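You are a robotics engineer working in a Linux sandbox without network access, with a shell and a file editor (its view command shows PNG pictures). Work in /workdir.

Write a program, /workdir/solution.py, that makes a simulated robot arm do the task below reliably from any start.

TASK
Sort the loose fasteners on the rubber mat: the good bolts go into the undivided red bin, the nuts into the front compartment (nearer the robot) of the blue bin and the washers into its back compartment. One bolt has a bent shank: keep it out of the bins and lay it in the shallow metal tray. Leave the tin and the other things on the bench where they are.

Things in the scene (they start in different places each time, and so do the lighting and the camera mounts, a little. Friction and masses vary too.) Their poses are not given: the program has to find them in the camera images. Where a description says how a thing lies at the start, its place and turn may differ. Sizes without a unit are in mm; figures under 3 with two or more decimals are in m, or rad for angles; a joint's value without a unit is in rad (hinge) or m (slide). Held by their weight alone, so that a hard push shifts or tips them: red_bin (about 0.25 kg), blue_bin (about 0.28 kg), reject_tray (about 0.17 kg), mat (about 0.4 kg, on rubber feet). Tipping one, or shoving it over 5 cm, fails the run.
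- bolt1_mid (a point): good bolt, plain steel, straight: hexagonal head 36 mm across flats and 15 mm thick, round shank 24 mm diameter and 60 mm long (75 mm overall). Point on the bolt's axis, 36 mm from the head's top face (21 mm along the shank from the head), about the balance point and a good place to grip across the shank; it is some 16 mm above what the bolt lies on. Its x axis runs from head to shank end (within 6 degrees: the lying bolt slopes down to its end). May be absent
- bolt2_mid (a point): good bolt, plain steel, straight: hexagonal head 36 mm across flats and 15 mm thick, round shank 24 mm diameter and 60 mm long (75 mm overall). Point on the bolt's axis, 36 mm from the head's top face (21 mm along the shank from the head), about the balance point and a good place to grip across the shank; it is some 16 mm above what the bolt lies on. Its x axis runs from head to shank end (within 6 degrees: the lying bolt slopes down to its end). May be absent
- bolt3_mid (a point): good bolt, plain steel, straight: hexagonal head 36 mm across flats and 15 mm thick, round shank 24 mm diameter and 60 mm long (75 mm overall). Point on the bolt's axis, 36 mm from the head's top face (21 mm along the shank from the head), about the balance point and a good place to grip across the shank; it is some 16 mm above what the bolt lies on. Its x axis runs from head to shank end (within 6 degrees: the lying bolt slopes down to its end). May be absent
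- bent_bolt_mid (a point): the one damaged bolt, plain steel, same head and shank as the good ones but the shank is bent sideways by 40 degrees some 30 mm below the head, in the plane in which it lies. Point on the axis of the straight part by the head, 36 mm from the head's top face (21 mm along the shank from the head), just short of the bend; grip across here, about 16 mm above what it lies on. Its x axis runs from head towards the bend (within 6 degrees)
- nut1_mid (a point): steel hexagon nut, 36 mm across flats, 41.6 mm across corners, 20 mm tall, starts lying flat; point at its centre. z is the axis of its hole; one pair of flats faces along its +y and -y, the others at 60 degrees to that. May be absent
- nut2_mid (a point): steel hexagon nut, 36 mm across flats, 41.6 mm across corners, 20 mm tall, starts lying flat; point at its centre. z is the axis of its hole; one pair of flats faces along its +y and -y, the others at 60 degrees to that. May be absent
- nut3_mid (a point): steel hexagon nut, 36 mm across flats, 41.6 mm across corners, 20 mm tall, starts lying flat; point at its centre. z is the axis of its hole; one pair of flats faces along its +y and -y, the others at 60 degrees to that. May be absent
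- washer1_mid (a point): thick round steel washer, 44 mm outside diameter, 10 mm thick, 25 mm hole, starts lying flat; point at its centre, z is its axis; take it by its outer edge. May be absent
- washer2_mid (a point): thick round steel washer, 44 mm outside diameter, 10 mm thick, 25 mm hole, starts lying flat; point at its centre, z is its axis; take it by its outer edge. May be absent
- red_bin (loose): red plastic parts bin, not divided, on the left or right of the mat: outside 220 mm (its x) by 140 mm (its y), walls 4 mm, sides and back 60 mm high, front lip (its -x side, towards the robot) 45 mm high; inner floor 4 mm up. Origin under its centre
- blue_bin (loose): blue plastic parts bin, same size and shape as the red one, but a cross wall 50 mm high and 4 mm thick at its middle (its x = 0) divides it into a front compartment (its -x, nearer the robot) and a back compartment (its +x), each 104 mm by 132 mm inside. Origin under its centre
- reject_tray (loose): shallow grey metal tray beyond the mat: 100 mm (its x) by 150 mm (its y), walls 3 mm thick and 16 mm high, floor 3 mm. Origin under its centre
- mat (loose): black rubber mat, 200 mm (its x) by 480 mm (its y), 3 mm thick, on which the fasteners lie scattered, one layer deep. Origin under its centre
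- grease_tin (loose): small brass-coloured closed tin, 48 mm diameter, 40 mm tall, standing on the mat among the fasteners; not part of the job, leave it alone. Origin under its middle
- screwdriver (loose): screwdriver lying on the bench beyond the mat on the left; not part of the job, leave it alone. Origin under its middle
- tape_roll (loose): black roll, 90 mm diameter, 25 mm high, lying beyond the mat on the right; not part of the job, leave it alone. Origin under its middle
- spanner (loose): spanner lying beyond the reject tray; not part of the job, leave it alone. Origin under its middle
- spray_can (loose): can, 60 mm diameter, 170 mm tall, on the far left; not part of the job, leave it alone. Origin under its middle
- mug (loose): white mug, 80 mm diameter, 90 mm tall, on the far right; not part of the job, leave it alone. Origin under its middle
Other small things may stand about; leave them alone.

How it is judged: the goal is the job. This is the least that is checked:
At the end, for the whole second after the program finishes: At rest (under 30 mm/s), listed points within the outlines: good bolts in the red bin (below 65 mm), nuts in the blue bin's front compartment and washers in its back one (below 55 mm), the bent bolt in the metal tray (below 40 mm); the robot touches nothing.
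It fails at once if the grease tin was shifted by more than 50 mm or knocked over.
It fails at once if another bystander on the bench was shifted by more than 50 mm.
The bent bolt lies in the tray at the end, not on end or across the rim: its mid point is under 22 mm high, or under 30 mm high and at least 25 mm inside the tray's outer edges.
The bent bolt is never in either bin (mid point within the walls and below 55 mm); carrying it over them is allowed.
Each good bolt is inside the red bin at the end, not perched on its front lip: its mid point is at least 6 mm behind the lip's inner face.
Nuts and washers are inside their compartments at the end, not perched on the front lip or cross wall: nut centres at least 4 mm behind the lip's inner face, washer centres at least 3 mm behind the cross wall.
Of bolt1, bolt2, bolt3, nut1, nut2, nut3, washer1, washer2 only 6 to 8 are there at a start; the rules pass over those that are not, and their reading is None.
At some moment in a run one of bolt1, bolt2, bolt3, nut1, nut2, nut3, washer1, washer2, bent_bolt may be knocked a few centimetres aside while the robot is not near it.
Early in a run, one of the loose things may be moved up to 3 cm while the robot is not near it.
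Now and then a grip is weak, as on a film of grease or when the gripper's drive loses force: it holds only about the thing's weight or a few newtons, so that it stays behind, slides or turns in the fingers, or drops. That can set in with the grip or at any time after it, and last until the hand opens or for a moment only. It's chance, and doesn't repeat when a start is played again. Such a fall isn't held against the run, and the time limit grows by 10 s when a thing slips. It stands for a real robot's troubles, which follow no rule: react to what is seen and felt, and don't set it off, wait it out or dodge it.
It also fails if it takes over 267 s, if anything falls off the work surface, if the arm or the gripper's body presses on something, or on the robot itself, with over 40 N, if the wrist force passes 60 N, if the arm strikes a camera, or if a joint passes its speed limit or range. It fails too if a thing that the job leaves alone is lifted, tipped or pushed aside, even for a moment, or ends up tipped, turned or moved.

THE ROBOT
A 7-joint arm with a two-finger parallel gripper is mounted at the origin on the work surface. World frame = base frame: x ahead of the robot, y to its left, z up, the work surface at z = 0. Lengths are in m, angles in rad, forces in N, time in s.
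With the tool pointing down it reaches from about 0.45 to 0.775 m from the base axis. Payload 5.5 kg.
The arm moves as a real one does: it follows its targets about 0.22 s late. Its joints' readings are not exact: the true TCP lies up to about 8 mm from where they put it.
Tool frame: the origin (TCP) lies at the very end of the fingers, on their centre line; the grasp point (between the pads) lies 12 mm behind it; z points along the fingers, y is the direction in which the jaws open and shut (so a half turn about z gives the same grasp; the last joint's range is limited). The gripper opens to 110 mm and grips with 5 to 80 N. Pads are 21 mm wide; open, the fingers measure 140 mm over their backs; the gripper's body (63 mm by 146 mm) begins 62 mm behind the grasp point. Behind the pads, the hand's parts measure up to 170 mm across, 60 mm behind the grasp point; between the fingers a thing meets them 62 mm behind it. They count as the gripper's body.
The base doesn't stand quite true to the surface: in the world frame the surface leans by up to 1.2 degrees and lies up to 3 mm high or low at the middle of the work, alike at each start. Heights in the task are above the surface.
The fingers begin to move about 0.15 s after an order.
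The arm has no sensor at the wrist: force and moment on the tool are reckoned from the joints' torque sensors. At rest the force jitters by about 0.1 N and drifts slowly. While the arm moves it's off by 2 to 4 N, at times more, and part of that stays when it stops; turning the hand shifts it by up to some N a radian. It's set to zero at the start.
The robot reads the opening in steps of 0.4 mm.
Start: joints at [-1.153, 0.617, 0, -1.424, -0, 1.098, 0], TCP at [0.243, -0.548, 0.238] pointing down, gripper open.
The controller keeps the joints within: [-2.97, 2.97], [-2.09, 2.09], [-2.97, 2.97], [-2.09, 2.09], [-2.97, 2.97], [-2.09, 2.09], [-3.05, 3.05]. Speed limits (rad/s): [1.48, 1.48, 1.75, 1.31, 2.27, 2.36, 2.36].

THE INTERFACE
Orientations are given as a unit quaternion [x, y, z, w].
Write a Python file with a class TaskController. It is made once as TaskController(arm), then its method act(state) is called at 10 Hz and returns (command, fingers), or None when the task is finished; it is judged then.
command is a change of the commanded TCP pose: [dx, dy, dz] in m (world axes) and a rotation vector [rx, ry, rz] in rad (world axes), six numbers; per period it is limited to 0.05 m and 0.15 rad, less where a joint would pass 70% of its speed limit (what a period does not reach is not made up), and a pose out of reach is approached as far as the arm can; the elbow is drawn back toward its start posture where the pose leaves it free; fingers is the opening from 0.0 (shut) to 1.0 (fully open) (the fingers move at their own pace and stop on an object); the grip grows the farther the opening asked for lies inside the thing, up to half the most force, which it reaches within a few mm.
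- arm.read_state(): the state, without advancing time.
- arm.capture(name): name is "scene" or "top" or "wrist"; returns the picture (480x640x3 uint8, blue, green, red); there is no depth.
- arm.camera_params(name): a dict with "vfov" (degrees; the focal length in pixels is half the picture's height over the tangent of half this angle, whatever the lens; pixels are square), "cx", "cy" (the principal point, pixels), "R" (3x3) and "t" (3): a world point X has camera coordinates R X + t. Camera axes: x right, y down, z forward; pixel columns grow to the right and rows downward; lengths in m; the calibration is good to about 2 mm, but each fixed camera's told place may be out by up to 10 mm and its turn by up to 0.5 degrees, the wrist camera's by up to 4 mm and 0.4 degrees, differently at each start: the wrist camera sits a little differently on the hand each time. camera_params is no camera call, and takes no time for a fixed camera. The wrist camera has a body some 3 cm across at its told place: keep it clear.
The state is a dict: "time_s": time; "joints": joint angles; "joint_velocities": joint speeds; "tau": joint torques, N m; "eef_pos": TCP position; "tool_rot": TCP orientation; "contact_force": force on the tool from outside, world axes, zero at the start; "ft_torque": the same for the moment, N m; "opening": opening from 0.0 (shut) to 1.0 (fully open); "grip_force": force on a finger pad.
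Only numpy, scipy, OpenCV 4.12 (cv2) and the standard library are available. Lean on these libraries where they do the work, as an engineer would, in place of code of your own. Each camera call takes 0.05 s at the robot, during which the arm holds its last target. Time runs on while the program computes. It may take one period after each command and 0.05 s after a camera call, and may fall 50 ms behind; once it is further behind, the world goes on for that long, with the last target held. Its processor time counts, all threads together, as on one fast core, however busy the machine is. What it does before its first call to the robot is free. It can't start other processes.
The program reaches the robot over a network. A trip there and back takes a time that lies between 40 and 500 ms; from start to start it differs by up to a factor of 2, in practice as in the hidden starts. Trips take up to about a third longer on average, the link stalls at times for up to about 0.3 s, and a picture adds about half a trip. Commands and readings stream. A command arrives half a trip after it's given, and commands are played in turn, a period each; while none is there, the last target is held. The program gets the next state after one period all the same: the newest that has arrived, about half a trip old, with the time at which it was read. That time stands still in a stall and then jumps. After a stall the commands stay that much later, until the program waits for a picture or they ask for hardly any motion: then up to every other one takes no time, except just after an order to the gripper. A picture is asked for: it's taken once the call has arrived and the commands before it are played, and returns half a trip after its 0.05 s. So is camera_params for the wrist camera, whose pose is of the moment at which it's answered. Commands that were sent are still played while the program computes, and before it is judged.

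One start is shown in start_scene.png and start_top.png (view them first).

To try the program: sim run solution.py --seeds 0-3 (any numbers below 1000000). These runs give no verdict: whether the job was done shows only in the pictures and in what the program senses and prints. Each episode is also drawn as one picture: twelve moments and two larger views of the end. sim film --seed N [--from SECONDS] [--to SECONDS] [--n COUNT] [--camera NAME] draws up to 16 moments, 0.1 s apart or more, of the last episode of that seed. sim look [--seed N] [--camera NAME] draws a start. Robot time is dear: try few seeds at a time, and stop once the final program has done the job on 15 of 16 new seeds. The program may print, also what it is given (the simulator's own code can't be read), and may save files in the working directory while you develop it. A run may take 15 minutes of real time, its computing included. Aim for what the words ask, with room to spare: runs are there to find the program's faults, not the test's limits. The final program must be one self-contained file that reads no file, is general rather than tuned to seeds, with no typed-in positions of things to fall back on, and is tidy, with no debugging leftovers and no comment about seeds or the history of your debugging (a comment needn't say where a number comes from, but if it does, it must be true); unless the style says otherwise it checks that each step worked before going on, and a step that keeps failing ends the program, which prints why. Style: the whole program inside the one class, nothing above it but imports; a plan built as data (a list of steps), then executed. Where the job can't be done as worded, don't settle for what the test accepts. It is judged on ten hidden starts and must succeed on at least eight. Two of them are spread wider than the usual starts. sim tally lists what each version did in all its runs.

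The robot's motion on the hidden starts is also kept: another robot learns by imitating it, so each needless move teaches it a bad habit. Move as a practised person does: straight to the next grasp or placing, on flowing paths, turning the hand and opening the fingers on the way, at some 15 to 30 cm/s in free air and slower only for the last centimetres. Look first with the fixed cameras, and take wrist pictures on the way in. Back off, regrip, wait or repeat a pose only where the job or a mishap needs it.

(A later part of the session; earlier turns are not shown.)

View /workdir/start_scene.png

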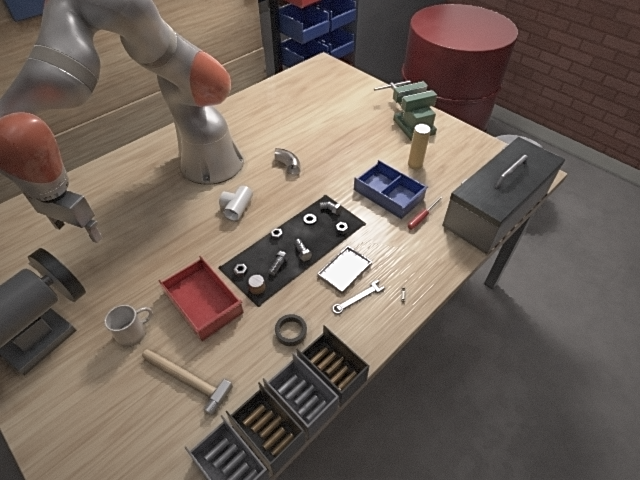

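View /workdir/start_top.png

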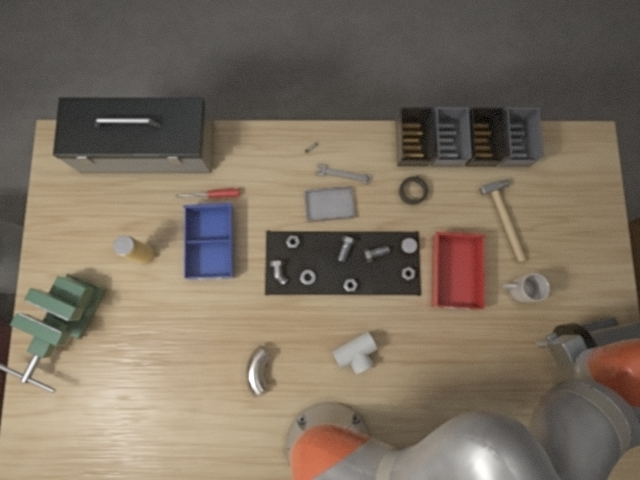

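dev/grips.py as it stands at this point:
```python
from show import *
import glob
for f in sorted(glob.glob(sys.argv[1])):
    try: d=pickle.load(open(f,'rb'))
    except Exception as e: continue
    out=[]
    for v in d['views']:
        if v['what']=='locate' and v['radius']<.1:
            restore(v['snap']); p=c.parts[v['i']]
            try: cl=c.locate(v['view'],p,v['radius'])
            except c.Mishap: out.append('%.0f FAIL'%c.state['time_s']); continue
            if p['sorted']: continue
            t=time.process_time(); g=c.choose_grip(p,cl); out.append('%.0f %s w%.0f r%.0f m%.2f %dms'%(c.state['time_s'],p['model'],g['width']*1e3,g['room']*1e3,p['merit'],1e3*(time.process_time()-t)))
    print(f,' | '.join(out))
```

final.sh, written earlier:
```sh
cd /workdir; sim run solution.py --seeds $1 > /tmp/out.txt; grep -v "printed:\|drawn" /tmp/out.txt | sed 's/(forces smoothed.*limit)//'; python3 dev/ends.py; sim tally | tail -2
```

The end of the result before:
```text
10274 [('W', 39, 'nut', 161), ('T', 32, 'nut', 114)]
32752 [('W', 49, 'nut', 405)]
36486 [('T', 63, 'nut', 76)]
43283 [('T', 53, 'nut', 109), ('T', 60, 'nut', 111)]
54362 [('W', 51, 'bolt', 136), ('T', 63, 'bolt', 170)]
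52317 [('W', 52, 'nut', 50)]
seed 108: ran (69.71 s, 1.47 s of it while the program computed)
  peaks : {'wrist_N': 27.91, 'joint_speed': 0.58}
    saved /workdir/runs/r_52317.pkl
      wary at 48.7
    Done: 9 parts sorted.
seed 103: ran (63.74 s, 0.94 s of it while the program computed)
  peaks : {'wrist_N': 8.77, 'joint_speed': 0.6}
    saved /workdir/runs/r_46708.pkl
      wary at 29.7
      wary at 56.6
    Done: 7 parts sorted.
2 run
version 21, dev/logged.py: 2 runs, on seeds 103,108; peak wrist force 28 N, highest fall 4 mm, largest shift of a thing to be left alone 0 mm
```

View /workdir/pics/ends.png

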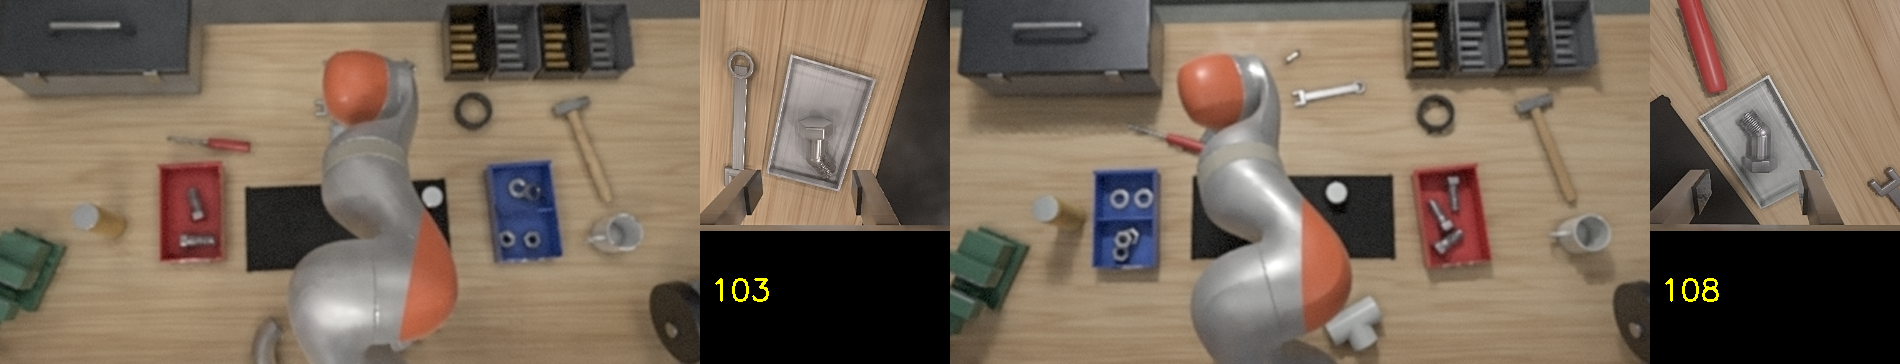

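```bash
cd /workdir && sed -n 1,430p solution.py
```

```bash
cd /workdir && sed -n 431,860p solution.py
```

```bash
cd /workdir && sed -n 861,1300p solution.py
```

```bash
cd /workdir && export OPENBLAS_NUM_THREADS=1; cat dev/final.sh; ls runs; python3 dev/grips.py 'runs/*.pkl'
```

```text
from collections import deque

import cv2
import numpy as np
from scipy.optimize import linear_sum_assignment
from scipy.spatial.transform import Rotation


class TaskController:
    """Sorts bolts, nuts and washers from the mat into the bins, and the bent bolt into the tray.

    The top camera lists the things, and from that a plan of (action, part) steps is built and
    executed. On the way in to every grasp and placing one wrist picture gives the exact pose.
    A step that fails is planned again; one that keeps failing ends the program.

    A pose is (x, y, z, yaw). For a thing it is the point of its support under its grip point; for
    the hand it is the TCP, pointing down, with the jaws along its y and the camera on its +x side.
    """

    class Mishap(Exception):
        """A step did not work; the message says why."""

    # Length, width, height and floor thickness of the mat and the containers.
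    BOXES = {"mat": (0.200, 0.480, 0.003, 0.003), "red": (0.220, 0.140, 0.060, 0.004),
             "blue": (0.220, 0.140, 0.060, 0.004), "tray": (0.100, 0.150, 0.016, 0.003)}
    # Diameter and height of the tall bystanders, and the side of the bench on which they stand.
    TALL = {"can": (0.060, 0.170, 1), "mug": (0.080, 0.090, -1)}
    # Where each kind goes: the container, and the middle (x) and half sizes of the space in it.
    HOMES = {"bolt": ("red", 0.0, (0.106, 0.066)), "nut": ("blue", -0.054, (0.052, 0.066)),
             "washer": ("blue", 0.054, (0.052, 0.066)), "bent": ("tray", 0.0, (0.047, 0.072))}
    THICKNESS = {"nut": 0.020, "washer": 0.010}

    PERIOD = 0.1
    STROKE, FINGER, PAD = 0.110, 0.015, 0.021                       # opening; a finger's thickness and width
    SHOULDER, UPPER_ARM, FOREARM, HAND = 0.360, 0.420, 0.400, 0.284
    JOINT_RATES = 0.6 * np.array([1.48, 1.48, 1.31, 2.36, 2.36])    # joints 1, 2, 4, 6 and 7
    # Share of each of the latest commands, newest first, that the arm has yet to run when a
    # picture is taken, and in the state that comes with the picture.
    LAG = np.array([[0.975, 0.64, 0.295, 0.12, 0.045, 0.016], [0.76, 0.375, 0.157, 0.06, 0.022, 0.007]])
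    SPEED, SINK, CREEP, FEEL = 0.28, 0.14, 0.05, 0.008              # free air; going down; arriving; groping
    ACCELERATION, TURN_RATE = 0.8, 1.3
    APEX, HOVER, LOOKOUT = 0.135, 0.082, 0.170                      # TCP heights above the bench
    TOUCH = 10.0                                                    # force that ends a descent
    CELL, HALF = 0.002, 25                                          # map pixel; template radius in pixels
    RELEASE = 0.007                                                 # how far the jaws open to let go
    TRIES = 6                                                       # failures of one part that end the program

    def __init__(self, arm):
        cv2.setNumThreads(1)
        self.models = self.make_models()
        self.templates = self.make_templates()
        self.arm = arm
        self.state = None
        self.target = self.rest = self.attitude = None              # the commanded hand pose
        self.recent = deque(np.zeros((6, 4)), 6)                    # the latest changes of the target
        self.gap = self.STROKE                                      # the commanded opening
        self.top = self.first_picture = self.wrist = None
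        self.top_shift, self.top_errors = np.zeros(2), []
        # The bench's height and two slopes, as the normal equations of a least-squares fit.
        self.floor_information, self.floor_evidence = np.diag(np.array([0.008, 0.015, 0.015]) ** -2), np.zeros(3)
        self.things, self.parts, self.held = {}, [], None
        self.stirred = set()                                        # kinds whose sorted parts have been knocked
        self.plan_outdated = False
        self.job = self.run()

    def act(self, state):
        self.state = state
        return next(self.job, None)

    # ---------------------------------------------------------------- the plan

    def run(self):
        self.target = self.rest = self.hand_pose()
        self.attitude = Rotation.from_quat(self.state["tool_rot"])
        try:
            self.survey()
            yield from self.execute(self.make_plan())
            print(f"Done: {len(self.parts)} parts sorted.")
        except self.Mishap as mishap:
            print(f"Stopped: {mishap}.")
        if self.parts and not self.held:
            yield from self.rise()

    def execute(self, plan):
        """Carries out the steps, planning afresh when one fails or the scene has changed."""
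        while plan:
            action, part = plan.pop(0)
            try:
                if not part["sorted"]:
                    yield from action(part)
            except self.Mishap as mishap:
                print(f"{self.state['time_s']:.1f} s, {action.__name__} {self.kind(part)}: {mishap}.")
                part["failures"] += 1
                if part["failures"] >= self.TRIES:
                    raise self.Mishap(f"the steps for this {self.kind(part)} failed {self.TRIES} times") from mishap
                plan = self.make_plan(first=part)
            if self.plan_outdated:
                plan = self.make_plan()

    def make_plan(self, first=None):
        """Steps for the unsorted parts: the nearest next, hemmed-in ones later, the bent bolt last."""
        waiting, plan, here = self.unsorted(), [], self.target[:2]
        grips = {id(part): self.choose_grip(part) for part in waiting}
        self.plan_outdated = False

        def cost(part):
            # Nuts and washers show the bench's height, so the work starts with one of them.
            blind = not plan and not self.top_errors and "hole" not in self.models[part["model"]]
            grip = grips[id(part)]
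            hemmed_in = not part["lost"] and (grip["room"] < 0.004 or grip["makeshift"])
            return (part["put off"], hemmed_in, part is not first, self.kind(part) == "bent", blind,
                    np.linalg.norm(part["pose"][:2] - here))

        while waiting:
            part = self.held["part"] if self.held and not plan else min(waiting, key=cost)
            waiting = [other for other in waiting if other is not part]
            actions = [self.find] * part["lost"] + [self.pick, self.place]
            if self.held and self.held["part"] is part:
                actions = [self.place]
            plan += [(action, part) for action in actions]
            here = self.things[self.HOMES[self.kind(part)][0]]["pose"][:2]
        return plan

    def kind(self, part):
        return self.models[part["model"]]["kind"]

    def unsorted(self):
        return [part for part in self.parts if not part["sorted"]]

    # --------------------------------------------------------------- the steps

    def survey(self):
        """Lists everything from the top camera, and calibrates the wrist camera on the fingers."""
        params = self.arm.camera_params("top")
        self.top = self.lens(params) @ np.column_stack([params["R"], params["t"]])
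        picture = self.first_picture = self.top_picture()
        self.calibrate_wrist()
        for name in self.BOXES:
            corner, extent = (0.3, -0.65), (0.65, 1.3)
            if name == "tray":
                corner, extent = self.things["mat"]["pose"][:2] + (0.1, -0.35), (0.25, 0.7)
            score, pose = self.match_shape(picture, name, corner, extent)
            if score < 0.25:
                raise self.Mishap(f"the top camera does not show '{name}'")
            self.things[name] = dict(model=name, pose=pose, from_top=pose.copy(), rough=True)
        self.follow_boxes(picture, 0.0)
        for name, (_, _, side) in self.TALL.items():
            beside = max((self.things[bin_]["pose"] for bin_ in ("red", "blue")), key=lambda pose: side * pose[1])
            score, pose = self.match_shape(picture, name, beside[:2] + (-0.2, 0.15 * side - 0.12), (0.4, 0.24))
            if score > 0.2:
                self.things[name] = dict(model=name, pose=pose, rough=True)
        found = self.scan_mat(picture, 0.0)
        if len(found) < 3:
            raise self.Mishap("the top camera shows no fasteners on the mat")
        # There is one tin and one bent bolt: each is the thing that looks most like it and least like a good part.
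        good = ("bolt", "nut", "washer")
        for kind in ("tin", "bent"):
            found.sort(key=lambda rivals: self.reading(rivals, kind)["score"] - self.reading(rivals, *good)["score"])
            seen = self.reading(found.pop(), kind)
            if kind == "tin":
                self.things["tin"] = seen
            else:
                self.add_part(seen)
        for rivals in found:
            self.add_part(self.reading(rivals, *good))

    def pick(self, part):
        """Goes in to the part, fixes its pose from a wrist picture and grips it."""
        grip = self.choose_grip(part)
        yield from self.travel(grip["pose"], self.HOVER, grip["gap"])
        view = yield from self.look()
        clutter = self.locate(view, part, 0.06)
        if part["sorted"]:
            return
        grip = self.choose_grip(part, clutter)
        if grip["room"] < (-0.005 if part["put off"] else -0.001):
            part["put off"] += 1
            raise self.Mishap("there is no room for the fingers")
        self.gap = grip["gap"]
        wary = grip["room"] < 0.002 or (part["fallen"] and part["merit"] < 1)
        if (yield from self.descend(grip["pose"], self.models[part["model"]]["settle"], wary)) > 0.007:
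            part["bad grips"].append(grip["way"])
            raise self.Mishap("the fingers landed on something")
        picture = yield from self.close_fingers()
        self.follow_boxes(picture)
        width = self.opening()
        if abs(width - grip["width"]) > 0.006:
            part["bad grips"].append(grip["way"])
            yield from self.let_go(max(grip["gap"], width + self.RELEASE))
            raise self.Mishap(f"the fingers closed to {width * 1000:.0f} mm")
        self.held = dict(part=part, width=width, pose=self.relative(part["pose"], self.target), last=self.target,
                         shaky=grip["makeshift"], strays=self.strays(self.box_view(picture, part), part, blurred=True))

    def place(self, part):
        """Carries the part to a free spot of its container, lowers it and lets go."""
        name = self.HOMES[self.kind(part)][0]
        box = self.things[name]
        spot, _ = self.choose_spot(part, None, self.held["strays"])
        offset = self.relative(spot, box["pose"])
        yield from self.travel(spot, self.HOVER + 0.005, 0.0)
        view = yield from self.look()
        if not self.fit_box(view, name):
            self.refind_box(name)
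            raise self.Mishap("the wrist camera does not show its container")
        if np.linalg.norm((self.compose(box["pose"], offset) - spot)[[0, 1, 3]] * (1, 1, 0.15)) > 0.04:
            raise self.Mishap("its container is not where it was")
        strays = self.strays(view, part)
        near = None if len(strays) else self.compose(box["pose"], offset)
        spot, room = self.choose_spot(part, near, np.vstack([strays, self.held["strays"]]))
        short = yield from self.descend(spot, 0.006, wary=self.unsettled(part) or room < 0.003 or self.held["shaky"])
        if name != "tray" and short > 0.004 and self.target[2] - self.floor(spot) > 0.050:
            raise self.Mishap("it landed on the rim")
        part.update(pose=self.compose(self.target, self.held["pose"]), sorted=True, rough=False)
        part["pose"][2] = self.ground(part["pose"]) + short
        gap, self.held = self.held["width"] + self.RELEASE, None
        yield from self.let_go(gap, survey=name != "tray")
        if name == "tray":
            yield from self.inspect(part, landed_early=short > 0.004)

    def inspect(self, part, landed_early):
        """Checks on the way up that the part lies well within the tray, whose low rim it could lie across."""
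        yield from self.travel(self.target, self.HOVER + 0.03, 0.07, onward=False)
        view = yield from self.look()
        part.update(sorted=False, fallen=landed_early, merit=0.1)
        try:
            self.locate(view, part, 0.06)
        except self.Mishap:
            if landed_early:
                raise
        if not landed_early and part["merit"] < 0.9:
            # Steel on steel can be too faint to see, but the part was felt all the way down.
            part.update(sorted=True, lost=False)
        if not part["sorted"]:
            part["fallen"] = True
            raise self.Mishap("it does not lie properly in the tray")

    def find(self, part):
        """Looks for a stray part: where it was last, then wherever the top camera shows new steel."""
        if not part["lost"]:
            return
        spot, tried = part["pose"].copy(), []
        while len(tried) < 4:
            tried.append(spot[:2])
            yield from self.travel(np.append(spot[:3], self.target[3]), self.LOOKOUT, self.STROKE)
            view = yield from self.look()
            try:
                self.locate(view, part, 0.15)
                return
            except self.Mishap:
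                spot = self.new_steel(part, tried)
            if spot is None:
                yield from self.travel(self.rest, self.rest[2], self.gap, onward=False)
                spot = self.new_steel(part, tried)
            if spot is None:
                break
        if part["fallen"] and self.kind(part) != "bent" and self.in_space(part["pose"], self.kind(part), -0.01):
            # It fell into its own bin and shows nowhere else, so it lies askew among the others.
            part.update(sorted=True, lost=False, pose=part["pose"] + (0, 0, 0.01, 0))
            return
        if part["merit"] or self.kind(part) == "bent":
            part["put off"] += 1
            raise self.Mishap("it is nowhere to be seen")
        self.parts = [other for other in self.parts if other is not part]
        raise self.Mishap("the top camera had mistaken something else for it")

    # ------------------------------------------------------------------ motion

    def hand_pose(self):
        x_axis = Rotation.from_quat(self.state["tool_rot"]).apply([-1, 0, 0])
        x, y, z = self.state["eef_pos"]
        bearing = np.arctan2(y, x)
        return np.array([x, y, z, bearing + self.wrap(np.arctan2(x_axis[1], x_axis[0]) - bearing)])

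    def opening(self):
        return self.state["opening"] * self.STROKE

    def lean(self, poses):
        """How far the hand leans, wrist outward, to get at places just beyond its upright reach."""
        radius = np.hypot(poses[..., 0], poses[..., 1])
        return (np.clip(radius, 0.425, 0.795) - radius) / self.HAND

    def hand_turn(self, pose):
        sideways = np.array([-pose[1], pose[0], 0]) / np.hypot(*pose[:2])
        return Rotation.from_rotvec(self.lean(pose) * sideways) * Rotation.from_euler("z", pose[3])

    def command(self, pose):
        """One period's command to the given hand pose."""
        attitude = self.hand_turn(pose) * Rotation.from_euler("y", np.pi)
        change = np.append(pose[:3] - self.target[:3], (attitude * self.attitude.inv()).as_rotvec())
        self.recent.appendleft(pose - self.target)
        self.target, self.attitude = pose.copy(), attitude
        yield change, min(self.gap / self.STROKE, 1.0)

    def joint_angles(self, poses):
        """Joints 1, 2, 4, 6 and 7 for hand poses, with the elbow up."""
        reach = np.hypot(poses[:, 0], poses[:, 1]) + self.HAND * self.lean(poses)
        rise = poses[:, 2] + self.HAND - self.SHOULDER
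        a, b = self.UPPER_ARM, self.FOREARM
        elbow = np.arccos(np.clip((reach ** 2 + rise ** 2 - a * a - b * b) / (2 * a * b), -1, 1))
        shoulder = np.arctan2(reach, rise) - np.arctan2(b * np.sin(elbow), a + b * np.cos(elbow))
        base = np.arctan2(poses[:, 1], poses[:, 0])
        return np.column_stack([base, shoulder, elbow, shoulder + elbow, poses[:, 3] - base])

    def timed(self, path, limits, start_speed, end_speed):
        """One pose per period along a dense path, within the speed, acceleration and joint limits."""
        steps = np.diff(path, axis=0)
        length = np.linalg.norm(steps * (1, 1, 1, 0.02), axis=1) + 1e-9
        heading = steps[:, :3] / length[:, None]
        curvature = np.linalg.norm(np.gradient(heading, axis=0), axis=1) / length + 1e-6
        slowest = np.column_stack([np.abs(np.diff(self.joint_angles(path), axis=0)) / self.JOINT_RATES,
                                   np.abs(steps[:, 3]) / self.TURN_RATE, length / limits[1:],
                                   length * np.sqrt(curvature / (1.5 * self.ACCELERATION))]).max(1)
        squares = np.append(start_speed, length / slowest) ** 2
        squares[-1] = min(squares[-1], end_speed ** 2)
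        gain = 2 * self.ACCELERATION * np.append(0, np.cumsum(length))
        squares = np.minimum.accumulate(squares - gain) + gain
        squares = np.minimum.accumulate((squares + gain)[::-1])[::-1] - gain
        speed = np.sqrt(np.maximum(squares, 1e-8))
        times = np.append(0, np.cumsum(2 * length / (speed[:-1] + speed[1:])))
        ticks = np.linspace(0, times[-1], int(np.ceil(times[-1] / self.PERIOD)) + 1)[1:]
        return np.column_stack([np.interp(ticks, times, column) for column in path.T])

    @staticmethod
    def curve(*controls):
        """Points along the Bezier curve with these control points."""
        u = np.linspace(0, 1, 61)[1:, None]
        while len(controls) > 1:
            controls = [(1 - u) * a + u * b for a, b in zip(controls, controls[1:])]
        return controls[0]

    def travel(self, goal, height, gap, onward=True):
        """Arcs up and over to `height` above the goal, turning the hand and setting the fingers on the way.

        If a descent follows `onward`, it arrives still sinking."""
        start, floor = self.target[:3], self.floor(goal)
        end = np.array([goal[0], goal[1], floor + height])
        across = end[:2] - start[:2]
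        distance = np.linalg.norm(across)
        skyline = min(self.floor(start) + self.skyline(start), end[2])
        clear = max(start[2], skyline)
        pieces = [start[None]]
        if distance < 0.03:
            pieces.append(self.curve(start, np.append(start[:2], clear), np.append(start[:2], clear), end))
        else:
            apex = max(floor + self.APEX, end[2]) if distance > 0.1 else max(end[2], clear) + 0.01
            lead = across / distance * min(0.1, 0.45 * distance)
            foot, crest = np.append(start[:2], clear), np.append(start[:2] + lead, max(apex, clear))
            brow = np.append(end[:2] - lead, apex)
            if clear > start[2] + 0.001:
                pieces.append(self.curve(start, foot))
            pieces.append(self.curve(foot, np.append(start[:2], crest[2]), crest, brow,
                                     np.append(end[:2] - 0.1 * lead, apex), end))
        points = np.vstack(pieces)
        radii = np.linalg.norm(points[:, :2], axis=1, keepdims=True)
        lack = min(0.45, radii[0, 0], radii[-1, 0]) - radii.min()       # bow out around the arm's base
        if lack > 0:
            ends = np.linalg.norm(points[:, :2] - start[:2], axis=1) * np.linalg.norm(points[:, :2] - end[:2], axis=1)
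            points[:, :2] *= 1 + lack * (ends / ends[radii.argmin()])[:, None] / radii
        # The hand turns only along the stretch that is clear of everything.
        free = np.append(0, np.cumsum(np.diff(self.lengths(points)) * (points[1:, 2] >= skyline - 1e-6) + 1e-9))
        share = free / free[-1]
        share = 0.4 * share + 0.6 * share ** 2 * (3 - 2 * share)
        path = np.column_stack([points, self.target[3] + share * (goal[3] - self.target[3])])
        limits = np.interp(free[-1] - free, (0.02, 0.12), (self.SINK if onward else self.SPEED, self.SPEED))
        for pose in self.timed(path, limits, 0.03, self.SINK if onward else 0.03):
            if pose[2] >= skyline - 1e-6:
                self.gap = gap
            yield from self.command(pose)
            yield from self.feel_grip()

    def descend(self, goal, within, wary=False):
        """Lines up above what stands about and sinks until `within` the goal's height.

        If `wary` of landing on something, it feels its way down, as the stiff arm can't stop in time otherwise.
        Returns how far short of the goal a touch has stopped it."""
        start = self.target
        aside = np.linalg.norm((goal - start)[[0, 1, 3]] * (1, 1, 0.05))
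        lined_up = goal.copy()
        lined_up[2] = min(max(self.floor(goal) + self.skyline(goal), goal[2] + 0.01), start[2] - 0.005)
        above = lined_up + (0, 0, min(0.6 * (start[2] - lined_up[2]), 2 * aside + 0.005), 0)
        path = np.vstack([start, self.curve(start, above, lined_up), self.curve(lined_up, goal)])
        heights, slowest = ((0.033, 0.060), self.FEEL) if wary else ((0.008, 0.035), self.CREEP)
        limits = np.interp(path[:, 2] - goal[2], heights, (slowest, self.SINK))
        poses = list(self.timed(path, limits, 0.7 * self.SINK, 0.02))
        calm = self.state["contact_force"][2]
        for pose in poses + [goal] * 10:
            if self.held and pose[2] - goal[2] < 0.03:
                self.gap = self.held["width"] - 0.00007     # a light grip yields if the part lands early
            yield from self.command(pose)
            yield from self.feel_grip()
            if self.state["contact_force"][2] - calm > self.TOUCH * (0.7 if wary else 1):
                relieved = self.state["eef_pos"][2] + (0.01 if wary else 0.002)
                yield from self.command(np.array([*pose[:2], relieved, pose[3]]))
                break
            if self.state["eef_pos"][2] - goal[2] < within:
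                break
        return self.target[2] - goal[2]

    def rise(self):
        if self.target[2] < self.floor(self.target) + self.HOVER - 0.005:
            yield from self.travel(self.target, self.HOVER, self.gap, onward=False)

    def close_fingers(self):
        """Shuts the fingers until they press on something or meet; returns a top picture taken meanwhile."""
        self.gap, before = 0.0, np.inf
        yield from self.command(self.target)
        picture = self.top_picture()
        self.state = self.arm.read_state()
        for _ in range(15):
            force, stopped = self.state["grip_force"], abs(self.opening() - before) < 0.001
            if force > 25 or (force > 1 and stopped) or self.opening() < 0.002:
                break
            before = self.opening()
            yield from self.command(self.target)
        return picture

    def let_go(self, gap, survey=False):
        """Opens the fingers; the top camera can check the mat while they move."""
        self.gap = gap
        yield from self.command(self.target)
        if survey:
            picture = self.top_picture()
            self.follow_boxes(picture)
            self.update_parts(picture)
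            self.state = self.arm.read_state()
        for _ in range(15):
            if self.opening() > gap - 0.004:
                return
            yield from self.command(self.target)
```

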